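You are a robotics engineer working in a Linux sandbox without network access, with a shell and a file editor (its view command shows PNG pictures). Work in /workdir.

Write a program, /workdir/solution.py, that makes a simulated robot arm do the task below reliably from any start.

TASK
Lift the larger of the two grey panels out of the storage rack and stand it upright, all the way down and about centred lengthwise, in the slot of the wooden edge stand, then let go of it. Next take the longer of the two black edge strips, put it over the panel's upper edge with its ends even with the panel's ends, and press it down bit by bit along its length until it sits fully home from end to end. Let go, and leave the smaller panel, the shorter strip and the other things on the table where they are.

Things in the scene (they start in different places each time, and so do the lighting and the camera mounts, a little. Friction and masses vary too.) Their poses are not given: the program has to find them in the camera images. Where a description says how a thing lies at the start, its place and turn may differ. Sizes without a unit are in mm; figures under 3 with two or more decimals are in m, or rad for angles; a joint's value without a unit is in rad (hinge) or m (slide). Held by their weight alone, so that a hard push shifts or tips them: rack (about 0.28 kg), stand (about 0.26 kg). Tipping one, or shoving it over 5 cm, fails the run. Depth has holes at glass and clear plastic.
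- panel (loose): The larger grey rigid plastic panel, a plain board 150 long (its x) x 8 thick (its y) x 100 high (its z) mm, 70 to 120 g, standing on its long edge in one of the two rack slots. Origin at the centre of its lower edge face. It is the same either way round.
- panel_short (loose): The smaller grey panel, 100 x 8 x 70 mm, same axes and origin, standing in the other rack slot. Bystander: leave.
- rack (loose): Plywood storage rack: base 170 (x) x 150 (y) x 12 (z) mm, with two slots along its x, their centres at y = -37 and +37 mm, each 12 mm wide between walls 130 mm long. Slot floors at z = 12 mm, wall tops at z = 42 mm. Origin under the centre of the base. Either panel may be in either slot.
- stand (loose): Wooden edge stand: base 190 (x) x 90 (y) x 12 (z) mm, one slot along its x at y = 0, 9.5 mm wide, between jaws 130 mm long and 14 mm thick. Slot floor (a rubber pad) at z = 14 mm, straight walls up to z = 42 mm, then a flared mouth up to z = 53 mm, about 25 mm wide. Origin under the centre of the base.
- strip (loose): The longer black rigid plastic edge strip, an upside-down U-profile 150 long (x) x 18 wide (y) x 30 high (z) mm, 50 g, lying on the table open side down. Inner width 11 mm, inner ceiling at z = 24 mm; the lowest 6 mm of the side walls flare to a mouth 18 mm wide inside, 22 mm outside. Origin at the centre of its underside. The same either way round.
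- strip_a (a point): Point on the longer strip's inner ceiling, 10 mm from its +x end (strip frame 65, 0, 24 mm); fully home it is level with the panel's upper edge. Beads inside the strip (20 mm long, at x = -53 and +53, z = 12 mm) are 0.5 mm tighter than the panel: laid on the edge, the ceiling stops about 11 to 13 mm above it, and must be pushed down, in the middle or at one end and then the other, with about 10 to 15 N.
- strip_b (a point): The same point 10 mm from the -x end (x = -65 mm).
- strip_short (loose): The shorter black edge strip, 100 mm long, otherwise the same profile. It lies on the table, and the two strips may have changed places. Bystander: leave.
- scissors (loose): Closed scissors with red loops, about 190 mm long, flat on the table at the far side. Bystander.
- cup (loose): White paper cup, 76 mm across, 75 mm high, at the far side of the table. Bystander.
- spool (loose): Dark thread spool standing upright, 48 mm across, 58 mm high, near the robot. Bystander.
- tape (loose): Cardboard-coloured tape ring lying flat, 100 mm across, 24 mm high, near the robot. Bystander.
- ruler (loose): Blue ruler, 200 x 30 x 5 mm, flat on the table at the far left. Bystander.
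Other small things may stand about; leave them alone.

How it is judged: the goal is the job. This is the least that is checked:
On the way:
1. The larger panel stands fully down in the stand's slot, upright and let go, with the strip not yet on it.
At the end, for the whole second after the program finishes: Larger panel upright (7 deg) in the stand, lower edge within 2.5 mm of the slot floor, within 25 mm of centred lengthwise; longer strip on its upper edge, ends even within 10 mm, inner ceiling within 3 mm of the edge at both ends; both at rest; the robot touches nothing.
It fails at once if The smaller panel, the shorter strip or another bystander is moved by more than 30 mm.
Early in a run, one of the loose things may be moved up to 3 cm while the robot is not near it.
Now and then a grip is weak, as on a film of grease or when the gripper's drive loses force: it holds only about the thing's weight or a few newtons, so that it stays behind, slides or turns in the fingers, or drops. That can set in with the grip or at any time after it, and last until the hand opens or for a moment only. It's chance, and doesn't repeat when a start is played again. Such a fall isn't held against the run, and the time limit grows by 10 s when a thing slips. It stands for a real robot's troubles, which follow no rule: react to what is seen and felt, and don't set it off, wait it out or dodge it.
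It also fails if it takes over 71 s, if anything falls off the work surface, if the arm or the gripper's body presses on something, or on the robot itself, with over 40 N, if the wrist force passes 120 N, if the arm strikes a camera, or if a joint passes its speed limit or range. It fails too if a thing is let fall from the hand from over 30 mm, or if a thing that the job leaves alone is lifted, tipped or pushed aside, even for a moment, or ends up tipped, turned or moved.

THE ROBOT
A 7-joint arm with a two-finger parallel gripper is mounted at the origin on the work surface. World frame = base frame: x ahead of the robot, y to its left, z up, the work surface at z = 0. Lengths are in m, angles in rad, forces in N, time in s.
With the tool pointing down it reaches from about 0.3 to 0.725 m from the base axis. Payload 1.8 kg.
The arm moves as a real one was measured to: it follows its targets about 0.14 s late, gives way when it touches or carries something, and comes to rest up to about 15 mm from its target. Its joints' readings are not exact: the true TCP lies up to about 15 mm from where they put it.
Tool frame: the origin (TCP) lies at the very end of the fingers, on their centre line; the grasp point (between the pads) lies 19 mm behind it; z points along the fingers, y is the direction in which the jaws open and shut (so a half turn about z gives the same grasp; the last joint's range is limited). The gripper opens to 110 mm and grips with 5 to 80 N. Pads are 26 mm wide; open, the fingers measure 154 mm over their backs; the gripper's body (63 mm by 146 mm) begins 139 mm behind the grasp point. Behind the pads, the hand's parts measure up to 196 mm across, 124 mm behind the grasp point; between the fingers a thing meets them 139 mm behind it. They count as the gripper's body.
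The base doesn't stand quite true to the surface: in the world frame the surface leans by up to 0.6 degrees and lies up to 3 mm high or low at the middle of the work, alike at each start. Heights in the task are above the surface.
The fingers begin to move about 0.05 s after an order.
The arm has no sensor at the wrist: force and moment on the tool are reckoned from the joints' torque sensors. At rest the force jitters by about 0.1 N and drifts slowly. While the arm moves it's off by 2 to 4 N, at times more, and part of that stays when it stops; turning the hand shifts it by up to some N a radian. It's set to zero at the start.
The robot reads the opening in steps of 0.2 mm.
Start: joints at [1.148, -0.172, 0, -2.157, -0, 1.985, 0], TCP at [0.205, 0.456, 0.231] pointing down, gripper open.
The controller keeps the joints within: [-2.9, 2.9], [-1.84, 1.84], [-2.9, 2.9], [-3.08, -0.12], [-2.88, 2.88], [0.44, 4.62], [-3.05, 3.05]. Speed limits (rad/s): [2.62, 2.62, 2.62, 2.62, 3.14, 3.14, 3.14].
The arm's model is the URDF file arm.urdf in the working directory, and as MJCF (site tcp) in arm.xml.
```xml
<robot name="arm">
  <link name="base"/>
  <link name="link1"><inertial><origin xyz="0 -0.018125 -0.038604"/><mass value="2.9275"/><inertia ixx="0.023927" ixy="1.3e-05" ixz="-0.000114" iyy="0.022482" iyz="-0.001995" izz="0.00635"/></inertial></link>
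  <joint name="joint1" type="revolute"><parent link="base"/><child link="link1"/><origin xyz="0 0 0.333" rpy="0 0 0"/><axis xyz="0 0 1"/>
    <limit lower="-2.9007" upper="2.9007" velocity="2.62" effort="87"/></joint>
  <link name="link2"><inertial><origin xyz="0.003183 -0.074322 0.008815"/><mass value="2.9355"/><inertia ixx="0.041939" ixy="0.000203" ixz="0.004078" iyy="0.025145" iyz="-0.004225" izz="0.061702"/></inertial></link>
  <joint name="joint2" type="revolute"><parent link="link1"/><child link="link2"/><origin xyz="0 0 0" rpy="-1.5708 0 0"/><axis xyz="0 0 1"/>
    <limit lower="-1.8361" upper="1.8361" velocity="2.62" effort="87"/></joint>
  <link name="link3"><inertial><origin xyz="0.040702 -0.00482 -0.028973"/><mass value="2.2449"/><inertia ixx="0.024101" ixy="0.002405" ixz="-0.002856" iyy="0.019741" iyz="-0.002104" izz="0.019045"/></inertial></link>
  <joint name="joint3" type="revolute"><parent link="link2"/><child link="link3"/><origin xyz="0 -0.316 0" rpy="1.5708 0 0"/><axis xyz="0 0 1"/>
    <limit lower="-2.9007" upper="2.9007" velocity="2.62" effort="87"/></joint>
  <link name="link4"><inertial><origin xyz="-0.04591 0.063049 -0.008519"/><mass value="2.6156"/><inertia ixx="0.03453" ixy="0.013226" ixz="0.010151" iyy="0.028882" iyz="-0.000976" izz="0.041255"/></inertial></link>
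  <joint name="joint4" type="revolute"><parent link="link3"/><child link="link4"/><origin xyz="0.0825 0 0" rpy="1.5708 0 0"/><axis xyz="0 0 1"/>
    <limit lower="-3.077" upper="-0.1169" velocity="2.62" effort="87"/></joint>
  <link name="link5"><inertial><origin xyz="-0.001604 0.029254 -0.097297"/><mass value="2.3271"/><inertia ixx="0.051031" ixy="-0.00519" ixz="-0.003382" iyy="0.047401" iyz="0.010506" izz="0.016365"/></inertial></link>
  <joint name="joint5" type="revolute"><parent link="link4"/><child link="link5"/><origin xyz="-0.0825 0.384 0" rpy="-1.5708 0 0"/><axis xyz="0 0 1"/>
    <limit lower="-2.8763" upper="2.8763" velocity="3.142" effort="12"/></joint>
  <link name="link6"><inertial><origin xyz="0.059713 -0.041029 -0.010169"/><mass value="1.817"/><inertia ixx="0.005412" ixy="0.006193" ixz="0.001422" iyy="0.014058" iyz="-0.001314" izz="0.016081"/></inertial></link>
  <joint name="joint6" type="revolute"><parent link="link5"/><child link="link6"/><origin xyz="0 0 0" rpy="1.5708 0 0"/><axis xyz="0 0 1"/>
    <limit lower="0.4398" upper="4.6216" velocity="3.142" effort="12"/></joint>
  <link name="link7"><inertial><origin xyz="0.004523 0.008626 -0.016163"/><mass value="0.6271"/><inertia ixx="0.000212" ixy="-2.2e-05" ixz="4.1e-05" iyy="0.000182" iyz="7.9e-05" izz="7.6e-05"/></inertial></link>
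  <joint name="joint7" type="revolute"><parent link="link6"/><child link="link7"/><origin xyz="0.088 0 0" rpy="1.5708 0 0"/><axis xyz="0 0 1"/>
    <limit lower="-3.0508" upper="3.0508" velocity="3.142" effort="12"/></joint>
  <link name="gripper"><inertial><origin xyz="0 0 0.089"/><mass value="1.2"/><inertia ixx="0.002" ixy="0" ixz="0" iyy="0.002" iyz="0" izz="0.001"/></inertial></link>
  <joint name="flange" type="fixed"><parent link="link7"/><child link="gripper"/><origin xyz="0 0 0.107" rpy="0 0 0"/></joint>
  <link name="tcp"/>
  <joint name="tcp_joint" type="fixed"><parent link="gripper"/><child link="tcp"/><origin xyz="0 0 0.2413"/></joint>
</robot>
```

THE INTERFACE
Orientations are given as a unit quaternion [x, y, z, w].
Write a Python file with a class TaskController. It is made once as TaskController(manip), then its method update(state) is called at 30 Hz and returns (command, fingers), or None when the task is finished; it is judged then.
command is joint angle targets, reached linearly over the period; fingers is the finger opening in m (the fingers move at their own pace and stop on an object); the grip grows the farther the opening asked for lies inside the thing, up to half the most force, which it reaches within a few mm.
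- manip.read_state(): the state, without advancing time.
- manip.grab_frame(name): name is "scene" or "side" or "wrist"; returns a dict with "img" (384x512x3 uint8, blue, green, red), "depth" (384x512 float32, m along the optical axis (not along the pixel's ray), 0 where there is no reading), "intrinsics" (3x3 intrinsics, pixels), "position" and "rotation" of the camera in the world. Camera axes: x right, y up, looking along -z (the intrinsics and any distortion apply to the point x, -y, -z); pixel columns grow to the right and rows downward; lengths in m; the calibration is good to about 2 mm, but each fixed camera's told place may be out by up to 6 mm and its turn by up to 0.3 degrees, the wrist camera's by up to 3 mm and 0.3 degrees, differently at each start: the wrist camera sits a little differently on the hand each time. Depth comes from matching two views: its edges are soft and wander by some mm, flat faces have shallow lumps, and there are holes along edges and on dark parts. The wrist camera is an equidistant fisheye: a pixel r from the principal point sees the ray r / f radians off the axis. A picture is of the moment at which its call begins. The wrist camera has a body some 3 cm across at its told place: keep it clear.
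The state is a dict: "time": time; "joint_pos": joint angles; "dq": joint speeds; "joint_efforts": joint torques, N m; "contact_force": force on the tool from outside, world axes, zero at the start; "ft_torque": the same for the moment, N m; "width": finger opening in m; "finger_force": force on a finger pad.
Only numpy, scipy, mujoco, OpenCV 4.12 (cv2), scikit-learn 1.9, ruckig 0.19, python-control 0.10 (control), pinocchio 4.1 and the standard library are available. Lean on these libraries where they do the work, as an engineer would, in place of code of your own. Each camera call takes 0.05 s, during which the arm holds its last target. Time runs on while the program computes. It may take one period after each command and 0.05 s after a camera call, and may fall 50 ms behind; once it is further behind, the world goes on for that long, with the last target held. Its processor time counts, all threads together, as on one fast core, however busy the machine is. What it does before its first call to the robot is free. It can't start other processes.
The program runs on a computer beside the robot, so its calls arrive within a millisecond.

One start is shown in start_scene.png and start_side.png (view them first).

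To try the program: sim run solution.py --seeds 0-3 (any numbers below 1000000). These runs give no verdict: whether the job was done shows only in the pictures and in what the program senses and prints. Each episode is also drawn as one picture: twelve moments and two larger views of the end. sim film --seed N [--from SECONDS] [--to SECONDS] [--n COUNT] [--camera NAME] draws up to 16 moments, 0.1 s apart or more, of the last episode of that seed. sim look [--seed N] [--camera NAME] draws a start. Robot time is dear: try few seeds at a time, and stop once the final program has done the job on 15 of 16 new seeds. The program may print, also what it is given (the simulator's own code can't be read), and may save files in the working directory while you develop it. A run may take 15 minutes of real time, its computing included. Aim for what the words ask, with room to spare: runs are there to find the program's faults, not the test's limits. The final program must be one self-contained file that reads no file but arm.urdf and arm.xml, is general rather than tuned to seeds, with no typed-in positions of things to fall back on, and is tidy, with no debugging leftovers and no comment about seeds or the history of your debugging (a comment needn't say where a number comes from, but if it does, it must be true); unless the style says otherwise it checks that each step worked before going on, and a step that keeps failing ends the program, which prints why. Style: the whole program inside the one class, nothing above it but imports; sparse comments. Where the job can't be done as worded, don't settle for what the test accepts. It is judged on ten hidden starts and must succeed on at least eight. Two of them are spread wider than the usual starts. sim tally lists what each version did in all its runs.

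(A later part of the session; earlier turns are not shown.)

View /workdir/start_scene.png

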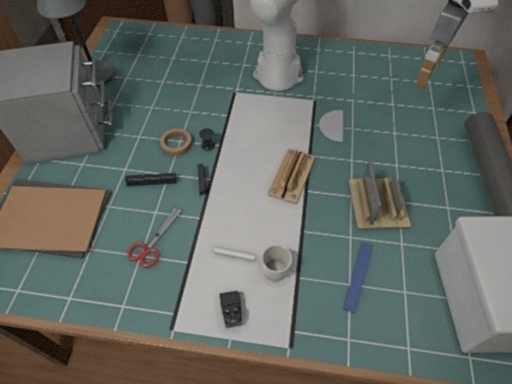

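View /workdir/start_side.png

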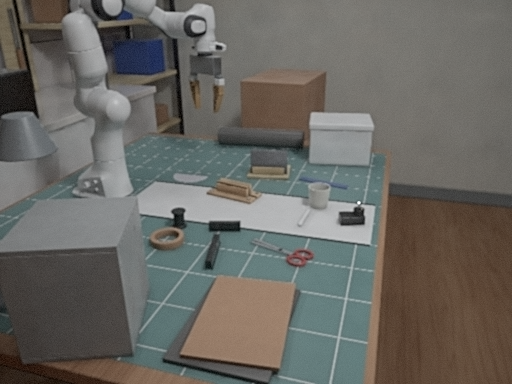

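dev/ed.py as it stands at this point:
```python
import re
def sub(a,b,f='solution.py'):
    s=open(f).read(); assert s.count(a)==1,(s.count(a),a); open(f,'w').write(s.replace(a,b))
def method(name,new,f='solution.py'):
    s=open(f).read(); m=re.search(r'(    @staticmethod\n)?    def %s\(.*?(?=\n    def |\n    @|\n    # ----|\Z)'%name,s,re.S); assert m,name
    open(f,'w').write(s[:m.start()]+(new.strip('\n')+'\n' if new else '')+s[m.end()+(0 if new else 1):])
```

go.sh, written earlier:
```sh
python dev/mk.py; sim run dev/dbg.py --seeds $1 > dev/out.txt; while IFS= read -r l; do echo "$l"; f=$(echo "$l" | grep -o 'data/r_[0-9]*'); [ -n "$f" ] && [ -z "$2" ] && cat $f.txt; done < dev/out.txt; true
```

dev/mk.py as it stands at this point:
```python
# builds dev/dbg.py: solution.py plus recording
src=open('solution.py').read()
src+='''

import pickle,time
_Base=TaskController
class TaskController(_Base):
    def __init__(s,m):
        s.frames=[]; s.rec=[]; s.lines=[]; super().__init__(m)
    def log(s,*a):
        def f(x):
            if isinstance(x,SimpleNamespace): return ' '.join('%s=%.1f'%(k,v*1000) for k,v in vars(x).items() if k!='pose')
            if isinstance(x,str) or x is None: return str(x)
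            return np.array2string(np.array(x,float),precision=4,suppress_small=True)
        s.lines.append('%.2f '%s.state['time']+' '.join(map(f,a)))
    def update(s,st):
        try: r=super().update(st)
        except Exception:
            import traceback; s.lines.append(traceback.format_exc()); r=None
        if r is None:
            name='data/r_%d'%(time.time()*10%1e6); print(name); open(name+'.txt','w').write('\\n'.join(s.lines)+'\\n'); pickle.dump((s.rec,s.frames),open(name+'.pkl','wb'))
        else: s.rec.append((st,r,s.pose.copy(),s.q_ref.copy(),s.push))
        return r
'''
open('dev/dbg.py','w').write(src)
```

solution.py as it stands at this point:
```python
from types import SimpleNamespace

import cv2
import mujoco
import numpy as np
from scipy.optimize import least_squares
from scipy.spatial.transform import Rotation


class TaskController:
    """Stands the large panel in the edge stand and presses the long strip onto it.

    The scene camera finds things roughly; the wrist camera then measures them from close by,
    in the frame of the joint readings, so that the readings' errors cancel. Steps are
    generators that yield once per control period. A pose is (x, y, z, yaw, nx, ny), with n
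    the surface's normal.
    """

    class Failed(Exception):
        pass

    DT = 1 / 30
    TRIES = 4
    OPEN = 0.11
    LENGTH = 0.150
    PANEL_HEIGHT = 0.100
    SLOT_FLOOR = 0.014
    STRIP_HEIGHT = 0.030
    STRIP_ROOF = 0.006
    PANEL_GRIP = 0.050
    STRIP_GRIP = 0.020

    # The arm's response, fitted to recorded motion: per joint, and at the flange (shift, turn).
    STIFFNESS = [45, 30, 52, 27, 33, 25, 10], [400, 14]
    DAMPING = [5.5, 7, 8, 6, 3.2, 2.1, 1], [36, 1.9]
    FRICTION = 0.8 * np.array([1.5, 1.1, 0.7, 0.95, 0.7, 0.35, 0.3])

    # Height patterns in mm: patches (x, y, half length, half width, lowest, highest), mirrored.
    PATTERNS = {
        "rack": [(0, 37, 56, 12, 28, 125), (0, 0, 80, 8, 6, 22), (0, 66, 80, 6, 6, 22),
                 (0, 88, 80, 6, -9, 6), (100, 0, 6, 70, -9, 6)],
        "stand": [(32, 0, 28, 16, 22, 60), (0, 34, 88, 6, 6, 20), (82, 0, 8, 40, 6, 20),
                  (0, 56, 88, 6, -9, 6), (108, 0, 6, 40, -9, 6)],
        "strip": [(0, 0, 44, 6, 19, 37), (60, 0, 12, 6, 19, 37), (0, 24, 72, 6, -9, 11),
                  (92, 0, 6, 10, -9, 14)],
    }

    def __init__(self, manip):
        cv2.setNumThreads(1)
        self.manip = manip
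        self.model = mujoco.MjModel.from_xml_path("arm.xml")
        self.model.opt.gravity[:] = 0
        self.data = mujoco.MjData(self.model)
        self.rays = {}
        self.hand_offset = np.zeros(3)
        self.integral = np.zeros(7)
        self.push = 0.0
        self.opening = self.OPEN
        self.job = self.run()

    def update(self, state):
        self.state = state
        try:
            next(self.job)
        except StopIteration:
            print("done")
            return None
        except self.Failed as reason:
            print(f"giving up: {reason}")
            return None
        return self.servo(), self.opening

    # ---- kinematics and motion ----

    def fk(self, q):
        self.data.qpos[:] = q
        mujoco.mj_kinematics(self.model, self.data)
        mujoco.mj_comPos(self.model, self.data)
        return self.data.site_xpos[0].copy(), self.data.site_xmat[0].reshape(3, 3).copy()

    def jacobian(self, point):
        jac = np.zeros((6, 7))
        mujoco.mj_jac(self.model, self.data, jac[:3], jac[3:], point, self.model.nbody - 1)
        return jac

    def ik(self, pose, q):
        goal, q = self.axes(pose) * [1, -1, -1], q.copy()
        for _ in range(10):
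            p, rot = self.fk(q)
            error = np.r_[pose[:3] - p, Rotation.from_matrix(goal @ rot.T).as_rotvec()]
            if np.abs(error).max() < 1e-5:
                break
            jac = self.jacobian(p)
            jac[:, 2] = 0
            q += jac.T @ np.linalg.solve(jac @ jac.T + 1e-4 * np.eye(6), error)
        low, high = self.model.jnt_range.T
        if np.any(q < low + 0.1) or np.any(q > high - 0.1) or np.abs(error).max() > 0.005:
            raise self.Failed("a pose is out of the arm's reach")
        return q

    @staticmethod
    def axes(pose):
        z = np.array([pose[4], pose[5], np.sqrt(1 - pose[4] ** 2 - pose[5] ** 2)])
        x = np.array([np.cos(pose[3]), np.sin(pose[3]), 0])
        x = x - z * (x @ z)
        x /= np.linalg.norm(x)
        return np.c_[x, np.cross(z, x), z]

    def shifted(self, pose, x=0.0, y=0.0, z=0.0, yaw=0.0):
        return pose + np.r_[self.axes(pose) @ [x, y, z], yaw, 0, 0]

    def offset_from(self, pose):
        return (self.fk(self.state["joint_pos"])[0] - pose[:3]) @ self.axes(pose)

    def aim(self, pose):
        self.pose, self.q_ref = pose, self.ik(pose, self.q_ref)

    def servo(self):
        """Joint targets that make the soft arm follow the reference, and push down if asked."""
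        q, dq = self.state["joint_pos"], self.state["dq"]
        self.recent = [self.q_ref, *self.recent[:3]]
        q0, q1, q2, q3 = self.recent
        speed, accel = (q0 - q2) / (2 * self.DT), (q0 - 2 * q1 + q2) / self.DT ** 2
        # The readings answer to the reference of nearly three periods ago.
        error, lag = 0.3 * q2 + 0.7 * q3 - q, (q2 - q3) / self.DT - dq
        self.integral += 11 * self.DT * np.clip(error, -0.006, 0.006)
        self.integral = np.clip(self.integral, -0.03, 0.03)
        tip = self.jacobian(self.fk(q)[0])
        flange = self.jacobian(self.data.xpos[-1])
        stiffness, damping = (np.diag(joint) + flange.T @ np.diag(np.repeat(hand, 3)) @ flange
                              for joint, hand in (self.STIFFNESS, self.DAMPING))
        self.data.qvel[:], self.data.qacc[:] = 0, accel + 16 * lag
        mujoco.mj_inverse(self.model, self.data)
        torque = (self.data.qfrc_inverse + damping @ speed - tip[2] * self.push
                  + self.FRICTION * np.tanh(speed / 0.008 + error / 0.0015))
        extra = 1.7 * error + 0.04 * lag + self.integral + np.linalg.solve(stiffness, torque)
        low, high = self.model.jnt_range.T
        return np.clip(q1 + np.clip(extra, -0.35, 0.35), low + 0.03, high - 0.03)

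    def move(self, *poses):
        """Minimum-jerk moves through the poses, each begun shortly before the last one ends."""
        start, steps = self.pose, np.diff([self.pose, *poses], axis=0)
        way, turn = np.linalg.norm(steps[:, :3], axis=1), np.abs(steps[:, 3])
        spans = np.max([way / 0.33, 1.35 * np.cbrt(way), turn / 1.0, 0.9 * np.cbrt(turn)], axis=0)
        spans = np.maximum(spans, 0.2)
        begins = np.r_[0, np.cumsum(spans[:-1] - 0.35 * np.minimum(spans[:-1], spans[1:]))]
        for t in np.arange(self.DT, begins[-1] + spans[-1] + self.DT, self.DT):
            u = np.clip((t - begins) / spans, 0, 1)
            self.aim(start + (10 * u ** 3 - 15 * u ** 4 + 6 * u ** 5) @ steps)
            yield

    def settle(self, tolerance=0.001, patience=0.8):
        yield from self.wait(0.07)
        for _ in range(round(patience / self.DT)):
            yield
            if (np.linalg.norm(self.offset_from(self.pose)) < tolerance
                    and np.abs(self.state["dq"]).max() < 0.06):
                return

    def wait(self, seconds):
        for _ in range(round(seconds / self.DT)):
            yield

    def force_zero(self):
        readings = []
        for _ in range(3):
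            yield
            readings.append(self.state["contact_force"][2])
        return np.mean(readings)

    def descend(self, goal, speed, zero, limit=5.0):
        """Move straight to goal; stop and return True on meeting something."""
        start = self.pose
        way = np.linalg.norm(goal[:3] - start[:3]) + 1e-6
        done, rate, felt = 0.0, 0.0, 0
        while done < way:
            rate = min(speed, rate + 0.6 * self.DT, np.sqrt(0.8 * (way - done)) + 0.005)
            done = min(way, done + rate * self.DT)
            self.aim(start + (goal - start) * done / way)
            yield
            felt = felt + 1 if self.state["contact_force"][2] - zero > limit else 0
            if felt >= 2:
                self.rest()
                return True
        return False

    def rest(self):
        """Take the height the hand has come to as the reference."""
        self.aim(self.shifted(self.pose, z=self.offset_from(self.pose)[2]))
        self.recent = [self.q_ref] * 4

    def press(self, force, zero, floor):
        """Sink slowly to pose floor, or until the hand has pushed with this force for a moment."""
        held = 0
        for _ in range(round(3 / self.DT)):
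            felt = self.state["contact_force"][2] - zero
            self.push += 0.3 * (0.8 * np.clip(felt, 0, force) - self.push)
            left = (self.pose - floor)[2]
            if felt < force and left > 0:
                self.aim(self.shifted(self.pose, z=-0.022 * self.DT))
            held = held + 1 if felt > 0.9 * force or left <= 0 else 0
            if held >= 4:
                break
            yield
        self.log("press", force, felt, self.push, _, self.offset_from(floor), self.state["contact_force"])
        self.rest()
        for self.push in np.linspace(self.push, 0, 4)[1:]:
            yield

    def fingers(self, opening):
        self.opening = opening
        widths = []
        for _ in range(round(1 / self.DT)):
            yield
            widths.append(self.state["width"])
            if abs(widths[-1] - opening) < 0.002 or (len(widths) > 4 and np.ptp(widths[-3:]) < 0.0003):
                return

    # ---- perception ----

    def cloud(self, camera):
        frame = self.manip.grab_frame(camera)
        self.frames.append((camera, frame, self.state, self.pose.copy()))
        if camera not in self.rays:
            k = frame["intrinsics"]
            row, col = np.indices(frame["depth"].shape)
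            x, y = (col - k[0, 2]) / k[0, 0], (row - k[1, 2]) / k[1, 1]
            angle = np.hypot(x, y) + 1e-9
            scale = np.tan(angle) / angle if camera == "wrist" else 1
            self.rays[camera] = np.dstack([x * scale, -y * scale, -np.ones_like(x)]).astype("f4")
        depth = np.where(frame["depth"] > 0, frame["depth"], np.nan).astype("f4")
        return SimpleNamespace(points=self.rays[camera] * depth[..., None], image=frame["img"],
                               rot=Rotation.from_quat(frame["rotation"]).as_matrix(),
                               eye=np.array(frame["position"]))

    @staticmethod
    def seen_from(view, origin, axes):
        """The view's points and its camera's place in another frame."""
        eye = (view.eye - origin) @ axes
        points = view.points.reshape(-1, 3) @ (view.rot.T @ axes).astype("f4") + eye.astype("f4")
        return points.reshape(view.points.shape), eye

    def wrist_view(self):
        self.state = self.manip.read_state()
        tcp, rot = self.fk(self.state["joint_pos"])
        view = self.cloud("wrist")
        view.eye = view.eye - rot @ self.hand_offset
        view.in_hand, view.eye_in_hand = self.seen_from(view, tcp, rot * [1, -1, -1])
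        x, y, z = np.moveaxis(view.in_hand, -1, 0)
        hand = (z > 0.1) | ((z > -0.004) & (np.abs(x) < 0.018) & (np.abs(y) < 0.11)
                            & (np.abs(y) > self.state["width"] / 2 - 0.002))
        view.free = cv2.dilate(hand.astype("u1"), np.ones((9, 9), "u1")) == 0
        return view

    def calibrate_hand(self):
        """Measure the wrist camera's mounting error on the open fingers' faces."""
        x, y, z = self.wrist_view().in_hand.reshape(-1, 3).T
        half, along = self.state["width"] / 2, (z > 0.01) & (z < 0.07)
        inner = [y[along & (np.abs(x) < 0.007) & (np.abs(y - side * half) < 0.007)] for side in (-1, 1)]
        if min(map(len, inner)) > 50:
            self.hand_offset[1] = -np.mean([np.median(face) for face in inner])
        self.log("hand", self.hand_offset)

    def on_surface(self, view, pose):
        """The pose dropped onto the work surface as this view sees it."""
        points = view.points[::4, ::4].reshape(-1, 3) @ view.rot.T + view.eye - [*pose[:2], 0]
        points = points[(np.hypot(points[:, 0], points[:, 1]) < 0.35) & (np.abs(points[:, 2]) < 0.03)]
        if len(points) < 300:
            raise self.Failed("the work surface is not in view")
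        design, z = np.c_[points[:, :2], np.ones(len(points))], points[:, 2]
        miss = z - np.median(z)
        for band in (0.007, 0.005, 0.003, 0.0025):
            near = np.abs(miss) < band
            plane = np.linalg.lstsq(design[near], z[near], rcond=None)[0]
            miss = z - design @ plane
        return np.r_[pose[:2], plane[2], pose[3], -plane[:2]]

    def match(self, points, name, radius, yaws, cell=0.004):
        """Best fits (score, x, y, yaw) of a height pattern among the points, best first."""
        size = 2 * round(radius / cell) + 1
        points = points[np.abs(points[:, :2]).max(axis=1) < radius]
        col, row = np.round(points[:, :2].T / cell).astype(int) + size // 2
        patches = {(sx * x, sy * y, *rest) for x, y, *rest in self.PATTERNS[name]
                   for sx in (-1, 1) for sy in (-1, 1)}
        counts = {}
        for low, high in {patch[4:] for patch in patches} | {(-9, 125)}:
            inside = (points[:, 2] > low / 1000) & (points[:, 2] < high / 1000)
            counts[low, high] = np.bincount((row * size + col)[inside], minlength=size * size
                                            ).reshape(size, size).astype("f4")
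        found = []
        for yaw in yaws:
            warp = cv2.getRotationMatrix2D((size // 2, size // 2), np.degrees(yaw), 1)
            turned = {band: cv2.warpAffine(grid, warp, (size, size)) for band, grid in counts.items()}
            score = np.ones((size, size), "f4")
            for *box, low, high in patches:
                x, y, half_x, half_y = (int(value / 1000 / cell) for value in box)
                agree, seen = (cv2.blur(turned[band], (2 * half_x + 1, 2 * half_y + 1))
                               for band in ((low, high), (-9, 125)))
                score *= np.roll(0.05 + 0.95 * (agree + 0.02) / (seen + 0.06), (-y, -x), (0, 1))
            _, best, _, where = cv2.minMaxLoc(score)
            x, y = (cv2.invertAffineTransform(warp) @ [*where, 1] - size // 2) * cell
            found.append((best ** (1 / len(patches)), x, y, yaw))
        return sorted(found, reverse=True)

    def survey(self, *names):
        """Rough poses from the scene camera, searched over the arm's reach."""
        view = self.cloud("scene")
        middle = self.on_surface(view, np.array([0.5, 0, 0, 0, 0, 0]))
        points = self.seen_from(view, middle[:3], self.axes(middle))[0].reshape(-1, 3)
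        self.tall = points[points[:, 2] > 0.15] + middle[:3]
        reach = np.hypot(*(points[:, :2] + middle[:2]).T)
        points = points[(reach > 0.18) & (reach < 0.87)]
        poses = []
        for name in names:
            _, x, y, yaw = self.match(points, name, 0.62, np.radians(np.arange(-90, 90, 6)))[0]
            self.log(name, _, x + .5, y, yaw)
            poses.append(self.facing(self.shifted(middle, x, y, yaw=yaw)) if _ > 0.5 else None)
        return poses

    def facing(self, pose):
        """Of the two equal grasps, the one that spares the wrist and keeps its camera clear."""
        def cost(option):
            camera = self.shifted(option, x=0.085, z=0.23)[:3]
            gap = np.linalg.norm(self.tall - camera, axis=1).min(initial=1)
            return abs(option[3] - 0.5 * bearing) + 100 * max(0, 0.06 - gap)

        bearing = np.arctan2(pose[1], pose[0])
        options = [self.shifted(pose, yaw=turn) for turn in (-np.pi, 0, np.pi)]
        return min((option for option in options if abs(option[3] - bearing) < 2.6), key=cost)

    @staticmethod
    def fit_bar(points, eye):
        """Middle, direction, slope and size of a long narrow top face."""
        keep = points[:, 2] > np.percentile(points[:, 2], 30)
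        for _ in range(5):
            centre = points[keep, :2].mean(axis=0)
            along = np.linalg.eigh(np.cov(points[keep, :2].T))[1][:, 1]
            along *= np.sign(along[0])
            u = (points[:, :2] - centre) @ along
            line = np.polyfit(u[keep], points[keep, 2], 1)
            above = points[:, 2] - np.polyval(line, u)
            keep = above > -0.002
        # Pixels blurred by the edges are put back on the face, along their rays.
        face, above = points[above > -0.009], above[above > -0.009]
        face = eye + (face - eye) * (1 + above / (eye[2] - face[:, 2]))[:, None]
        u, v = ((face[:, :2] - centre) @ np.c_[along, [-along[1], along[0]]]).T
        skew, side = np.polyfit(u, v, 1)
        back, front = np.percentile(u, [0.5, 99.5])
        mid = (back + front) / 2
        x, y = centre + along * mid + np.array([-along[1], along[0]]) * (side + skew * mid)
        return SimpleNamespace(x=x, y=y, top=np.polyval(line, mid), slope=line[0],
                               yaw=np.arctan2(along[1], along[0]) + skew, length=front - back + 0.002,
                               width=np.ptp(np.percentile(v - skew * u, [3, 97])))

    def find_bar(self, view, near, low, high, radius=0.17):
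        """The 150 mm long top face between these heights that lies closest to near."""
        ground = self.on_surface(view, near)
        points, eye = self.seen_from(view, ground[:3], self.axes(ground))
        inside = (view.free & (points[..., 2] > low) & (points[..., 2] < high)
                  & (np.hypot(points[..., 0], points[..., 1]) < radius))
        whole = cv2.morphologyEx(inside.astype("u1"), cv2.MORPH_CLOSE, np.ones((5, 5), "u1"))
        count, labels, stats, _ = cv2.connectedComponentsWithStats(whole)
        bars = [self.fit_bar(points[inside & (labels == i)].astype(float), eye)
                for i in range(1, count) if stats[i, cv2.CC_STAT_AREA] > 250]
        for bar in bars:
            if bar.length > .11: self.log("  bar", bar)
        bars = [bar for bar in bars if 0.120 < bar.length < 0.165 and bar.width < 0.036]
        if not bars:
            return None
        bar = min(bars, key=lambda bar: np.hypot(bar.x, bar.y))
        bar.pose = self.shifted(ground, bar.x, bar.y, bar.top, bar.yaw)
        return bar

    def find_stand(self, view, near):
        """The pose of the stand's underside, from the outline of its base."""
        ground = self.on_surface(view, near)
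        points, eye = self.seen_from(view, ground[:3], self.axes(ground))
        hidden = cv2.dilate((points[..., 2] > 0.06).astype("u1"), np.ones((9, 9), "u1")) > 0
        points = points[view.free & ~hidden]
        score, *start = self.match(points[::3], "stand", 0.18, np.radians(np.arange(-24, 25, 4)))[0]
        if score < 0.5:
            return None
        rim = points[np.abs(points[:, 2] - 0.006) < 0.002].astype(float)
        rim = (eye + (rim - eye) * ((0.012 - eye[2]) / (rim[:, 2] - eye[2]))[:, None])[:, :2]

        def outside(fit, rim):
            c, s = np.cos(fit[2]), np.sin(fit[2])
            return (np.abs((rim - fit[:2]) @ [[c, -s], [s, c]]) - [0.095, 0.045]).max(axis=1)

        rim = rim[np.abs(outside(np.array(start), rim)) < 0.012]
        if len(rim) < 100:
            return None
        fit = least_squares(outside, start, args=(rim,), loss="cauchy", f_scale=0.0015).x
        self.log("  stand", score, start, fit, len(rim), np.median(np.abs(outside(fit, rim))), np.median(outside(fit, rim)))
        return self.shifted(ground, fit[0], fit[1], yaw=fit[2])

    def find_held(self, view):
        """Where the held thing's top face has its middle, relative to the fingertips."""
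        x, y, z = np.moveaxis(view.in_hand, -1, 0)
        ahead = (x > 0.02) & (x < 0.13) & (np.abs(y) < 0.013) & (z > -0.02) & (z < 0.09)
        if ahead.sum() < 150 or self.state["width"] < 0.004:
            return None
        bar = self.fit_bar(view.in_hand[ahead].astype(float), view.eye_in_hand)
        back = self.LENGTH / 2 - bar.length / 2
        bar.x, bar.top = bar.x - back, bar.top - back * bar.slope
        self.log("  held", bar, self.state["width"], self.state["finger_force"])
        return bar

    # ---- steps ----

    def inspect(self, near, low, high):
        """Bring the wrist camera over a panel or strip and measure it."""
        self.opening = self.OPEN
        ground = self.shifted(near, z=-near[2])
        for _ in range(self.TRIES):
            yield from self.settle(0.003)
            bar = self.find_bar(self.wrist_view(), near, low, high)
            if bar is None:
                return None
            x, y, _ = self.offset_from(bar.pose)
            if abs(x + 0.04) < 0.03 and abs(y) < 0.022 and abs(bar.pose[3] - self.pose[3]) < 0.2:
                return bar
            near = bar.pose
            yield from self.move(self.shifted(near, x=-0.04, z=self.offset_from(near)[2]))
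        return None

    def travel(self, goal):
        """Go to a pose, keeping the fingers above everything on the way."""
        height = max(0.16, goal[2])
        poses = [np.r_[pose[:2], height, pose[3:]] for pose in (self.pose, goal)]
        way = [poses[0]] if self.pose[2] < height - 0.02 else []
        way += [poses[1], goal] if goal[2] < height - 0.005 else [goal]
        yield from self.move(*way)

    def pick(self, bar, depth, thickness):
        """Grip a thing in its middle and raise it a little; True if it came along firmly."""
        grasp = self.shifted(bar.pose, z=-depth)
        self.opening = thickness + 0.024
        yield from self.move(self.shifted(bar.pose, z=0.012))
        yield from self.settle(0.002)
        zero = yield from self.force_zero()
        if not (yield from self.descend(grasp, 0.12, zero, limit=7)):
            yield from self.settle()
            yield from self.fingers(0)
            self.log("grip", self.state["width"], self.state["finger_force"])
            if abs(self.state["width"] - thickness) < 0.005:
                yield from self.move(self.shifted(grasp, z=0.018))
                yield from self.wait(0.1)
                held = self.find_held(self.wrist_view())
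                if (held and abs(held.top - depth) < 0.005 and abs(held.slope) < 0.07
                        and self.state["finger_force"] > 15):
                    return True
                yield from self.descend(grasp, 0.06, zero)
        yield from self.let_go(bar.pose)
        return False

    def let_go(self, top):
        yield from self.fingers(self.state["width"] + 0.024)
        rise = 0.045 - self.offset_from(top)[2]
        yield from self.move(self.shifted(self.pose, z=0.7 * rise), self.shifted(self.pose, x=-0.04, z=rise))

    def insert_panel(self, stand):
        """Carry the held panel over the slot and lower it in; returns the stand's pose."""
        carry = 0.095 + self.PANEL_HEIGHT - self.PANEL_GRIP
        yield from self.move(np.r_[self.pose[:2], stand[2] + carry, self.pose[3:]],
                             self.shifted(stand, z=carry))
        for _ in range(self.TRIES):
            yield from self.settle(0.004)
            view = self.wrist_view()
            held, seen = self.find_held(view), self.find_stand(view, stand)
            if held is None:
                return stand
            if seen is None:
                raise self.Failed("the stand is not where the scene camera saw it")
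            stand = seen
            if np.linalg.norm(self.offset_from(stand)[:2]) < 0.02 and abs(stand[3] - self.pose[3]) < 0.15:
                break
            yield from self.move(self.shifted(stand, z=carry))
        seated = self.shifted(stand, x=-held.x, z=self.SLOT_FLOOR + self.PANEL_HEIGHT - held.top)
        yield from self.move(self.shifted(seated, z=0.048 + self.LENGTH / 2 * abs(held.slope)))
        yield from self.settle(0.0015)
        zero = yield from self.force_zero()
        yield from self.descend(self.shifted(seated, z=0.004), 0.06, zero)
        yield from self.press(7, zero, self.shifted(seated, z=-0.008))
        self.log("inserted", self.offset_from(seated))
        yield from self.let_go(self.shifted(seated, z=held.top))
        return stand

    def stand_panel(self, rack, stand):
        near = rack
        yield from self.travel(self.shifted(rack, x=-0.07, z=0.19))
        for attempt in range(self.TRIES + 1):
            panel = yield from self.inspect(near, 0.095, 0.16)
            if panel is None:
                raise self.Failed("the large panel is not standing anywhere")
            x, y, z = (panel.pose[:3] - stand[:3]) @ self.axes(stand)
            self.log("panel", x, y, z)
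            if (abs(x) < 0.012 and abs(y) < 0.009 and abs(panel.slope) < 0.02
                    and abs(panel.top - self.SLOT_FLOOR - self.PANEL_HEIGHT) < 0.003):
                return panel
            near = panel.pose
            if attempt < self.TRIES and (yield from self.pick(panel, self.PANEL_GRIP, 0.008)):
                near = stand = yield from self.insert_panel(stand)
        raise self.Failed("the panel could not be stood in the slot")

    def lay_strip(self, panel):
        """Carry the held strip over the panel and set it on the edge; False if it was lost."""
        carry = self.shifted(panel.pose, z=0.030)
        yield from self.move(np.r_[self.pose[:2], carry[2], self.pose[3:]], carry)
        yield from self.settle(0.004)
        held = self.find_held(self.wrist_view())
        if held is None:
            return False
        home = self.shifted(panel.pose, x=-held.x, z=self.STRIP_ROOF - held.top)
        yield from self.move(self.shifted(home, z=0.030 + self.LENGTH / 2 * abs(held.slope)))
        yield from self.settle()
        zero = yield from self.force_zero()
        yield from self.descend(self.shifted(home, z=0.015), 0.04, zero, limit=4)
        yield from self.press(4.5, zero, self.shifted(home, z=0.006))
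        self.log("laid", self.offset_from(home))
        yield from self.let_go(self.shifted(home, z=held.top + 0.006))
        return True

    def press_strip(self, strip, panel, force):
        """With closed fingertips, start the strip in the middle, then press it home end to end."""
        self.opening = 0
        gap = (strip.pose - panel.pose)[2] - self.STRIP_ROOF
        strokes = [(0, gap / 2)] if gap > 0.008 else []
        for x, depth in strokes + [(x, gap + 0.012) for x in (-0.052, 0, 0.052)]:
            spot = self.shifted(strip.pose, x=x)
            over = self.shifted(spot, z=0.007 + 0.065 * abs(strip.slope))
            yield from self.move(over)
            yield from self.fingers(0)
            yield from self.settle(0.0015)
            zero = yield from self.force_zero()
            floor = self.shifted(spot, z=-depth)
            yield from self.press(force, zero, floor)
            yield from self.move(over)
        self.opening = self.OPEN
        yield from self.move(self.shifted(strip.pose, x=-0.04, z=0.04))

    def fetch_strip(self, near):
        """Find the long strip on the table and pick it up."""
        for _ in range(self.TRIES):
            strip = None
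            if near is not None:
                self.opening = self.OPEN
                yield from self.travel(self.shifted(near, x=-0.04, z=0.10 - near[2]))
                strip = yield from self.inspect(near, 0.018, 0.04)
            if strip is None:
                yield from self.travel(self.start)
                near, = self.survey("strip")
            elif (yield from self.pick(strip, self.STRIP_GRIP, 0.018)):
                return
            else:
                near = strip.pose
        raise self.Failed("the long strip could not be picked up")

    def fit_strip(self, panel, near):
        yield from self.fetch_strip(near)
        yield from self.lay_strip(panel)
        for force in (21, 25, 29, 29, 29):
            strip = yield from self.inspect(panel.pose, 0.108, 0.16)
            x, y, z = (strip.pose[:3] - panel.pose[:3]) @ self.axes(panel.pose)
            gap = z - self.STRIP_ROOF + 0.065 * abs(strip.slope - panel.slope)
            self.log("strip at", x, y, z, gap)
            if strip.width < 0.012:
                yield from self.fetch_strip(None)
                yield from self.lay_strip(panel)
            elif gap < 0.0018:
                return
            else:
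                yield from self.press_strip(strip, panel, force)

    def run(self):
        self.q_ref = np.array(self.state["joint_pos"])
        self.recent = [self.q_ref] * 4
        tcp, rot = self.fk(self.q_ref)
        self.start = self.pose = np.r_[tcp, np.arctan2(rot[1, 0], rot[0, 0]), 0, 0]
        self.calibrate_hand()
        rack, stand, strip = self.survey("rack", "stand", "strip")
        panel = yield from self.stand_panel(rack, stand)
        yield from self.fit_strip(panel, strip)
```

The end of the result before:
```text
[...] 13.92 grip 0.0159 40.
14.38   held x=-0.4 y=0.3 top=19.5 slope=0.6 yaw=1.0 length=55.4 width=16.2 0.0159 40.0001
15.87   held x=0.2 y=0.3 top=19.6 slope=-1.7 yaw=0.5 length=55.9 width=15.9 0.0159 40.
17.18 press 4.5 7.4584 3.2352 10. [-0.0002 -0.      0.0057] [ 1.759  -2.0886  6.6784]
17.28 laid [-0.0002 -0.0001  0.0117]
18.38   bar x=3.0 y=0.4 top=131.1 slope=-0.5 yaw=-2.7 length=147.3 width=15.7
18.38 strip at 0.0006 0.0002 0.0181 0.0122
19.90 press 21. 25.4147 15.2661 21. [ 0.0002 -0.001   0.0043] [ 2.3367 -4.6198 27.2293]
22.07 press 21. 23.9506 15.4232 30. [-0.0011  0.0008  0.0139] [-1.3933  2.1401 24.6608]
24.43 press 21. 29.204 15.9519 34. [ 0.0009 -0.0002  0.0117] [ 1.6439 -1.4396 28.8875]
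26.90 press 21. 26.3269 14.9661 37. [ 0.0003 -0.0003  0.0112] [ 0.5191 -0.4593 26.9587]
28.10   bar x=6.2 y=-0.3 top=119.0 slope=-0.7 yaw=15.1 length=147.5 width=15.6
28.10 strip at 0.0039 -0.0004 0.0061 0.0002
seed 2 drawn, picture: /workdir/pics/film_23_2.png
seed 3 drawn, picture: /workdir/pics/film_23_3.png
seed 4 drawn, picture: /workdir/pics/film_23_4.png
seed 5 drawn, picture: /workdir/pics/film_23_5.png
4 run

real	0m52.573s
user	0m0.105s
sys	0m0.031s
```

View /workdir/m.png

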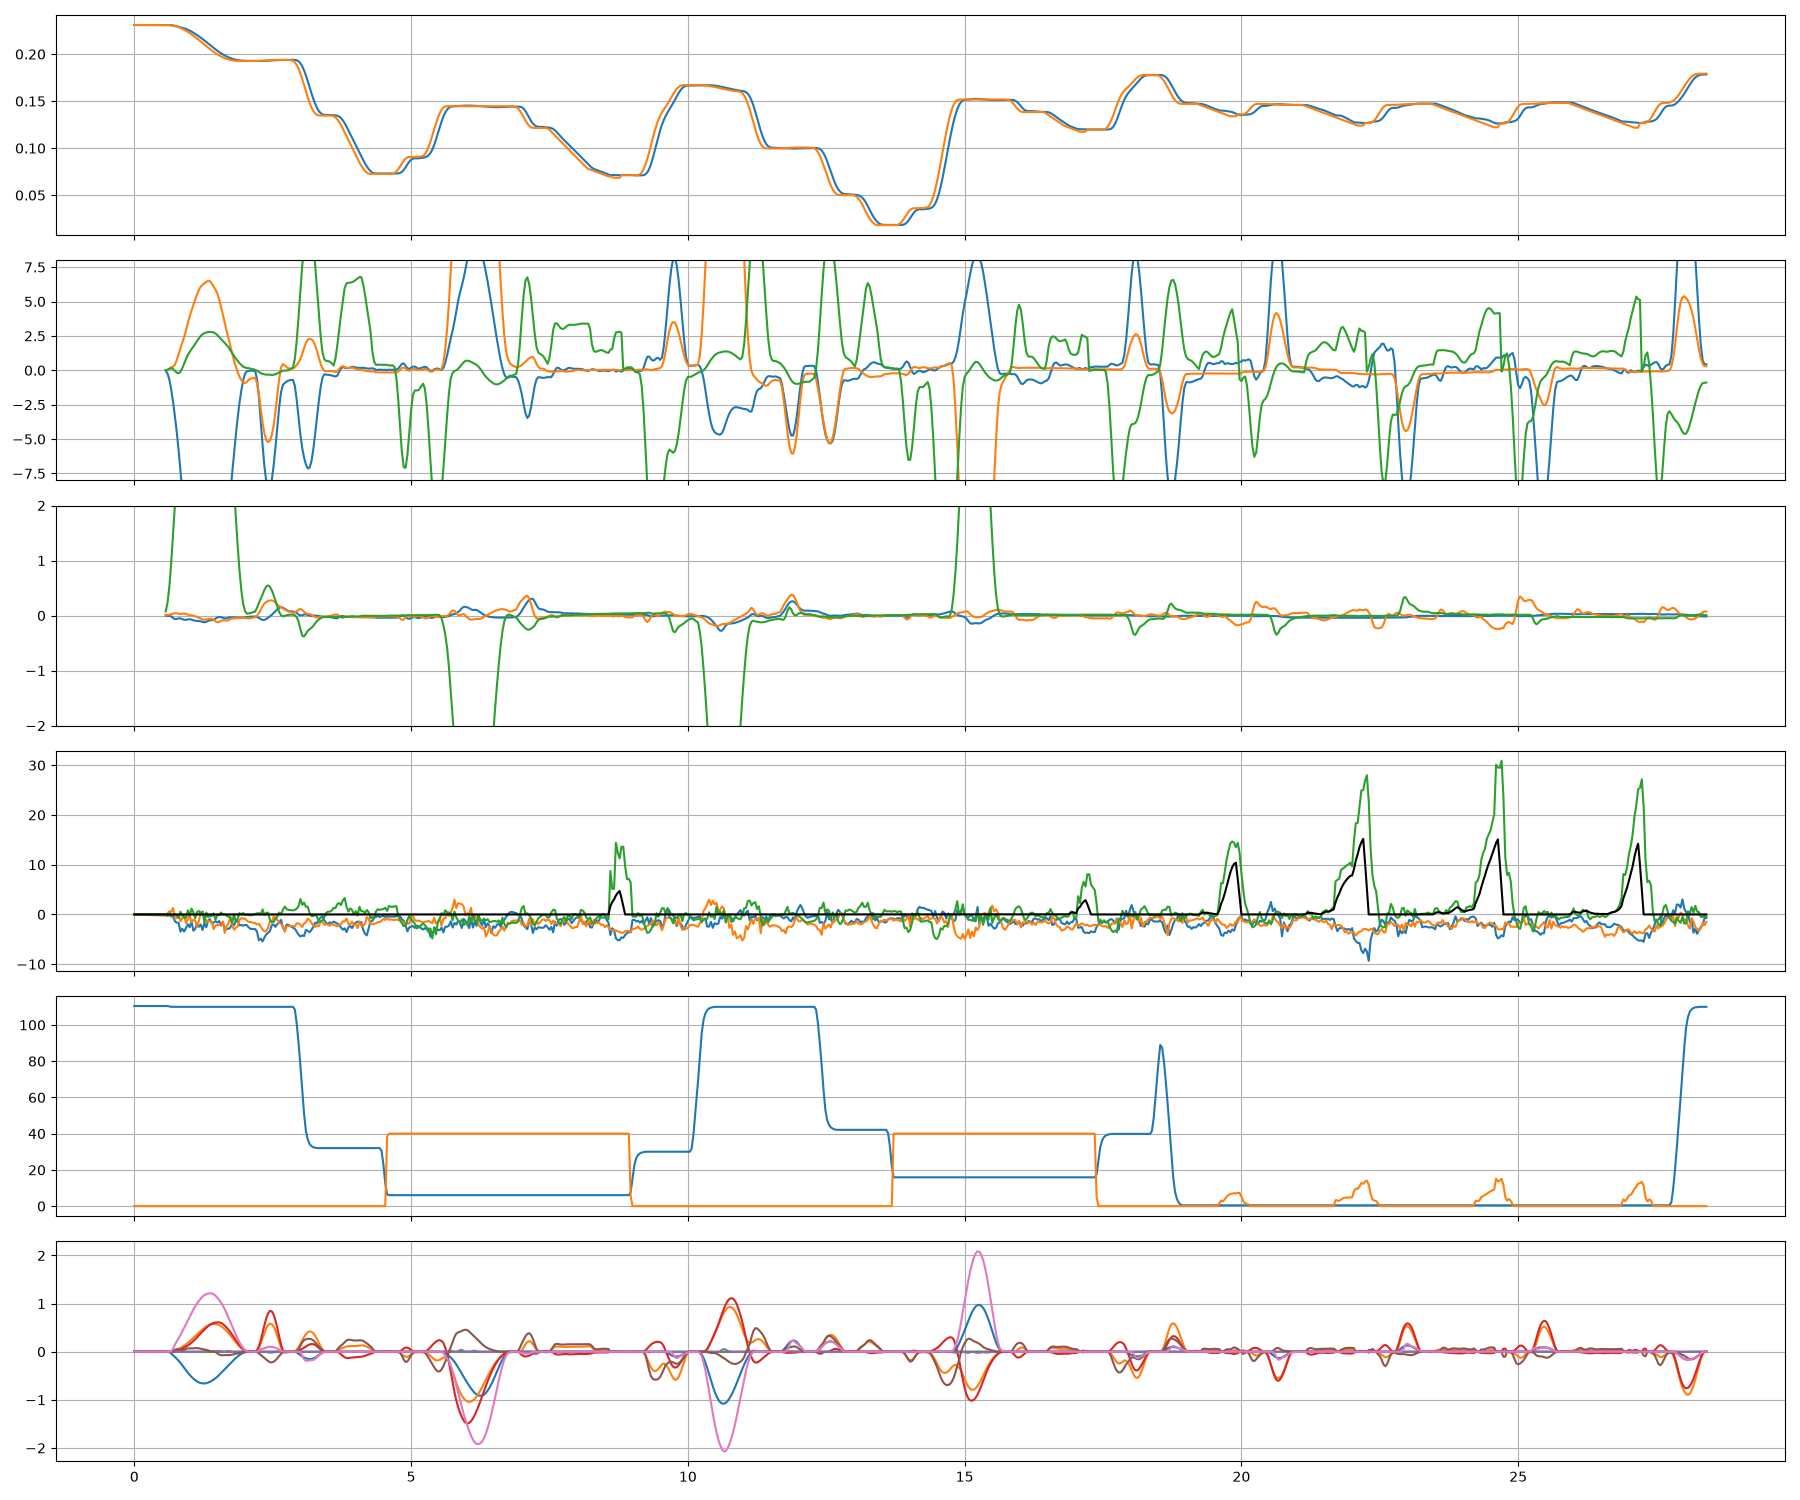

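```bash
cd /workdir; cat > dev/e3.py <<'E'
from ed import *
method('move','''
    def move(self, *poses):
        """Minimum-jerk moves through the poses, each begun shortly before the last one ends."""
        start, steps = self.pose, np.diff([self.pose, *poses], axis=0)
        joints = [self.q_ref]
        for pose in poses:
            joints.append(self.ik(pose, joints[-1]))
        way = np.linalg.norm(steps[:, :3], axis=1)
        turn = (np.abs(np.diff(joints, axis=0)) / self.SPEED_LIMITS).max(axis=1)
        spans = np.max([way / 0.33, 1.35 * np.cbrt(way), turn / 0.3, 1.1 * np.cbrt(turn)], axis=0)
        spans = np.maximum(spans, 0.2)
        begins = np.r_[0, np.cumsum(spans[:-1] - 0.35 * np.minimum(spans[:-1], spans[1:]))]
        for t in np.arange(self.DT, begins[-1] + spans[-1] + self.DT, self.DT):
            u = np.clip((t - begins) / spans, 0, 1)
            self.aim(start + (10 * u ** 3 - 15 * u ** 4 + 6 * u ** 5) @ steps)
            yield
''')
method('ik','''
    def ik(self, pose, q):
        goal, q = self.axes(pose) * [1, -1, -1], q.copy()
        if abs(pose[3] - self.pose[3]) > 0.3:
            q[6] -= pose[3] - self.pose[3]
        for _ in range(40):
            p, rot = self.fk(q)
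            error = np.r_[pose[:3] - p, Rotation.from_matrix(goal @ rot.T).as_rotvec()]
            if np.abs(error).max() < 1e-5:
                break
            jac = self.jacobian(p)
            jac[:, 2] = 0
            step = jac.T @ np.linalg.solve(jac @ jac.T + 1e-4 * np.eye(6), error)
            q += step / max(1, np.abs(step).max() / 0.3)
        low, high = self.model.jnt_range.T
        if np.any(q < low + 0.1) or np.any(q > high - 0.1) or np.abs(error).max() > 0.005:
            raise self.Failed("a pose is out of the arm's reach")
        return q
''')
sub('''        if abs(pose[3] - self.pose[3]) > 0.3:
            q[6] -= pose[3] - self.pose[3]
''','')
sub('''        for pose in poses:
            joints.append(self.ik(pose, joints[-1]))
''','''        for pose, step in zip(poses, steps):
            joints.append(self.ik(pose, self.ik(pose - step / 2, joints[-1])))
''')
sub("    TRIES = 4\n","    TRIES = 4\n    SPEED_LIMITS = np.array([2.62, 2.62, 2.62, 2.62, 3.14, 3.14, 3.14])\n")
sub("[(0, gap / 2)] if gap > 0.008","[(0, gap - 0.002)] if gap > 0.006")
sub("(21, 25, 29, 29, 29)","(22, 26, 30, 30, 30)")
E
python dev/e3.py; sed -i "s/name='data\/r_%d'%(time.time()\*10%1e6)/name='data\/r_%d'%(time.time_ns()\/\/1000%10**10)/" dev/mk.py
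cat > dev/sum.py <<'E'
import re,sys
for blk in re.split(r'(?=^seed \d+: )',open('dev/out.txt').read(),flags=re.M):
    m=re.search(r'data/r_\d+',blk)
    if not m: print(blk); continue
    L=open(m[0]+'.txt').read().splitlines(); B=blk.splitlines()
    print(B[0][:45],B[1].split('): ')[-1],*[b.strip() for b in B[3:] if 'drawn' not in b])
    print('    held',' '.join('%s:%s/%s/%s/%.0fN'%(l.split()[0],*[re.search(k+r'=(\S+)',l)[1] for k in('x','top','slope')],float(l.split()[-1])) for l in L if ' held x' in l))
    print('   ',' | '.join([l for l in L if 'strip at' in l]+[l for l in L if ' panel ' in l][-1:]+[l for l in L if 'Error' in l or 'note' in l]))
E
time bash dev/go.sh 6-21 q >/dev/null; python dev/sum.py
```

```text

seed 6: ran (29.24 s, 0.54 s of it while the  {'wrist_N': 31.12, 'joint_speed': 0.56} done data/r_3096026070
    held 4.81:0.4/49.7/-4.0/40N 6.16:0.5/49.6/-1.2/40N 12.94:-0.4/19.2/-1.3/40N 14.53:-0.4/19.3/-2.7/40N
    17.14 strip at 0.0009 -0.0006 0.0179 0.012 | 27.89 strip at 0.0009 0.0006 0.0061 0.0001 | 9.41 panel 0.0001 0.0005 0.1134
seed 7: ran (66.67 s, 0.5 s of it while the p {'wrist_N': 39.55, 'joint_speed': 0.57} done data/r_3159396575
    held 4.72:1.3/49.6/-3.0/40N 6.67:0.7/49.6/-2.1/40N 13.28:0.2/19.6/-3.8/40N 14.63:0.2/19.6/-2.5/40N
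    17.22 strip at 0.0006 -0. 0.0183 0.0123 | 29.08 strip at 0.0014 -0.0221 0.0172 0.0113 | 38.20 strip at 0.0013 -0.0213 0.0172 0.0113 | 47.28 strip at 0.0009 -0.0209 0.0173 0.0113 | 56.33 strip at -0.0003 -0.0193 0.0173 0.0114 | 9.95 panel 0.0003 -0.0006 0.113
seed 8: ran (29.25 s, 0.43 s of it while the  {'wrist_N': 29.38, 'joint_speed': 0.56} done data/r_3101350190
    held 4.53:1.3/48.9/0.1/40N 6.25:1.3/48.9/-0.0/40N 6.80:1.3/49.0/-1.4/40N 13.62:0.3/19.3/-3.8/40N 15.20:0.2/19.2/-1.3/40N
    17.75 strip at 0.0007 0. 0.0184 0.0124 | 27.90 strip at 0.0045 -0.0008 0.0061 0.0001 | 10.02 panel 0.0013 -0.0006 0.1129
seed 9: ran (30.12 s, 0.5 s of it while the p {'wrist_N': 30.15, 'joint_speed': 0.57} done data/r_3099990670
    held 5.07:0.2/48.8/-2.3/40N 6.98:-0.4/48.8/-0.9/40N 7.53:0.1/48.8/-1.4/40N 14.15:0.2/18.7/2.2/40N 15.50:0.1/18.6/2.6/40N
    18.18 strip at 0.0007 0.0002 0.0181 0.0121 | 28.77 strip at 0.0016 0.0002 0.006 0.0001 | 10.82 panel 0.0002 -0. 0.1131
seed 10: ran (32.02 s, 0.43 s of it while the {'wrist_N': 29.43, 'joint_speed': 0.59} done data/r_3155176869
    held 4.50:0.7/49.2/-5.1/40N 5.75:0.7/49.0/-0.4/40N 6.67:0.7/49.2/-3.2/40N 7.58:0.7/49.1/-2.9/40N 8.50:0.7/49.1/-3.6/40N 16.62:1.7/19.7/-2.7/40N 18.63:2.0/19.7/-3.7/40N
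    21.25 strip at 0.0004 -0.0001 0.0181 0.0123 | 30.67 strip at 0.0041 0.0008 0.0061 0.0002 | 12.52 panel 0.0001 0.0003 0.1135
seed 11: ran (28.68 s, 0.48 s of it while the {'wrist_N': 30.06, 'joint_speed': 0.56} done data/r_3158345232
    held 4.68:1.9/49.7/-4.0/40N 6.33:2.1/49.5/-0.1/40N 13.42:1.5/19.8/-1.3/40N 15.20:1.5/19.8/-0.7/40N
    17.82 strip at -0.0003 -0.0001 0.0181 0.0123 | 27.33 strip at 0.0043 -0.0011 0.0061 0.0001 | 9.52 panel -0.0009 -0.0008 0.1135
seed 12: ran (30.9 s, 0.45 s of it while the  {'wrist_N': 29.59, 'joint_speed': 0.56} done data/r_3161841283
    held 4.42:0.2/49.3/-0.9/40N 6.27:-0.4/49.3/-2.4/40N 7.05:-0.4/49.3/-1.8/40N 14.30:1.0/19.6/2.2/40N 16.18:0.9/19.6/1.3/40N
    18.77 strip at 0.0005 0.0001 0.0183 0.0124 | 29.55 strip at 0.002 0.0003 0.0061 0.0002 | 10.37 panel 0.0008 0. 0.1132
seed 13: ran (36.9 s, 0.48 s of it while the  {'wrist_N': 26.22, 'joint_speed': 0.57} done data/r_3227418651
    held 4.65:-0.9/32.6/0.7/2N 8.58:-0.4/48.7/-0.8/40N 9.87:-0.4/48.7/-0.5/40N 19.00:1.0/19.3/-1.4/40N 22.18:0.4/19.4/-0.7/40N
    24.70 strip at 0.0006 -0.0002 0.0184 0.0124 | 35.55 strip at 0.0034 0.0003 0.006 0. | 13.18 panel 0.0005 0.0003 0.1131
seed 14: ran (30.17 s, 0.51 s of it while the {'wrist_N': 29.99, 'joint_speed': 0.57} done data/r_3210243285
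    held 4.71:0.7/48.8/-1.6/40N 6.26:0.1/48.7/-1.9/40N 13.61:1.5/19.3/-1.1/40N 15.66:0.9/19.3/-0.6/40N
    18.14 strip at 0.0007 0.0002 0.0184 0.0124 | 28.82 strip at 0.0007 0.0001 0.006 0. | 9.54 panel 0.0006 0.0007 0.1131
seed 15: ran (30.63 s, 0.42 s of it while the {'wrist_N': 28.55, 'joint_speed': 0.45} done data/r_3217560036
    held 4.52:-0.4/49.2/-3.7/40N 5.93:-0.4/49.2/-6.4/40N 6.68:0.1/49.0/-1.7/40N 7.53:-0.4/48.9/0.4/40N 8.42:0.1/49.1/-3.9/40N 15.20:-0.4/19.4/-1.7/40N 16.75:-0.5/19.4/-0.8/40N
    19.20 strip at 0.0002 0.0004 0.0185 0.0126 | 29.28 strip at 0.0022 -0.0003 0.0061 0.0002 | 11.70 panel -0.0003 0.0002 0.113
seed 16: ran (40.54 s, 0.54 s of it while the {'wrist_N': 21.66, 'joint_speed': 0.44} giving up: the panel could not be stood in the slot data/r_3238821549
    held 4.59:-0.4/48.9/-4.3/40N 6.04:-0.4/48.9/-1.0/40N 6.79:-0.4/49.0/-0.5/40N 7.64:-0.4/48.9/0.6/40N 8.53:-0.4/48.9/0.4/40N 14.22:0.1/48.9/-1.1/40N 14.97:0.1/48.9/-2.2/40N 15.86:0.1/49.0/-3.5/40N 16.74:0.1/49.0/-3.5/40N 17.62:0.2/48.9/0.0/40N 23.26:0.1/48.8/1.5/40N 24.01:0.1/48.9/-0.1/40N 24.89:0.1/49.0/-1.4/40N 25.77:0.1/49.0/-2.3/40N 26.66:0.1/48.9/-1.0/40N 32.36:0.1/48.9/-2.0/40N 33.11:-0.4/49.0/-3.7/40N 33.99:0.1/49.0/-1.6/40N 34.88:0.1/48.9/-1.1/40N 35.76:-0.4/48.8/0.8/40N
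    39.14 panel 0.0014 0.0002 0.1409
seed 17: ran (39.73 s, 0.55 s of it while the {'wrist_N': 24.79, 'joint_speed': 0.56} done data/r_3292975138
    held 4.98:0.3/33.2/-1.4/2N 8.92:0.2/49.4/-0.1/40N 10.23:0.2/49.5/-1.5/40N 18.17:1.4/3.2/-3.1/2N 22.90:1.4/19.6/-0.3/40N 25.02:1.5/19.6/-1.6/40N
    27.53 strip at -0.0004 0.0001 0.0185 0.0126 | 38.38 strip at 0.0024 -0.0134 0.0061 0.0002 | 13.38 panel 0.0001 -0.0002 0.1135
seed 18: ran (34.9 s, 0.37 s of it while the  {'wrist_N': 26.2, 'joint_speed': 0.56} done data/r_3280006340
    held 4.83:0.8/49.7/-3.3/40N 6.48:0.7/49.6/-3.8/40N 13.47:-0.1/15.0/-2.3/40N 18.20:-0.5/19.8/-4.7/40N 19.95:-1.0/19.7/-3.2/40N
    22.53 strip at 0.0009 -0.0003 0.0182 0.0122 | 33.55 strip at 0.002 0.0002 0.006 0.0001 | 9.70 panel 0.0005 0.0006 0.1135
seed 19: stopped at 12.38 s: the arm or the gripper's body pressed on something with over 40 N (gripper body/arm wrist3 on drawers_drawer0_c6) (12.38 s, 0.47 s of it while the program computed)
  peaks (forces smoothed over 0.04 s; joint_speed as a share of its limit): {'wrist_N': 114.71, 'joint_speed': 0.55}

seed 20: ran (28.95 s, 0.45 s of it while the {'wrist_N': 29.28, 'joint_speed': 0.56} done data/r_3287810513
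    held 4.78:0.2/48.9/-1.3/40N 6.17:-0.4/48.9/-1.2/40N 13.05:-0.4/19.2/-2.2/40N 14.67:-0.4/19.1/-0.4/40N
    17.15 strip at 0.0006 -0.0002 0.0182 0.0125 | 27.60 strip at 0.0025 0.0002 0.0061 0.0003 | 9.42 panel 0.0004 0.0004 0.1131
seed 21: ran (28.37 s, 0.47 s of it while the {'wrist_N': 29.18, 'joint_speed': 0.49} done data/r_3301832309 16 run
    held 4.88:0.2/49.3/-0.3/40N 6.36:0.2/49.3/-0.3/40N 13.04:-0.5/19.3/0.1/40N 14.49:-0.4/19.3/0.3/40N
    17.07 strip at 0.0004 0. 0.0184 0.0124 | 27.02 strip at 0.0032 -0.0002 0.006 0.0001 | 9.64 panel -0. -0.0002 0.1134

real	4m24.489s
user	0m0.222s
sys	0m0.063s
```

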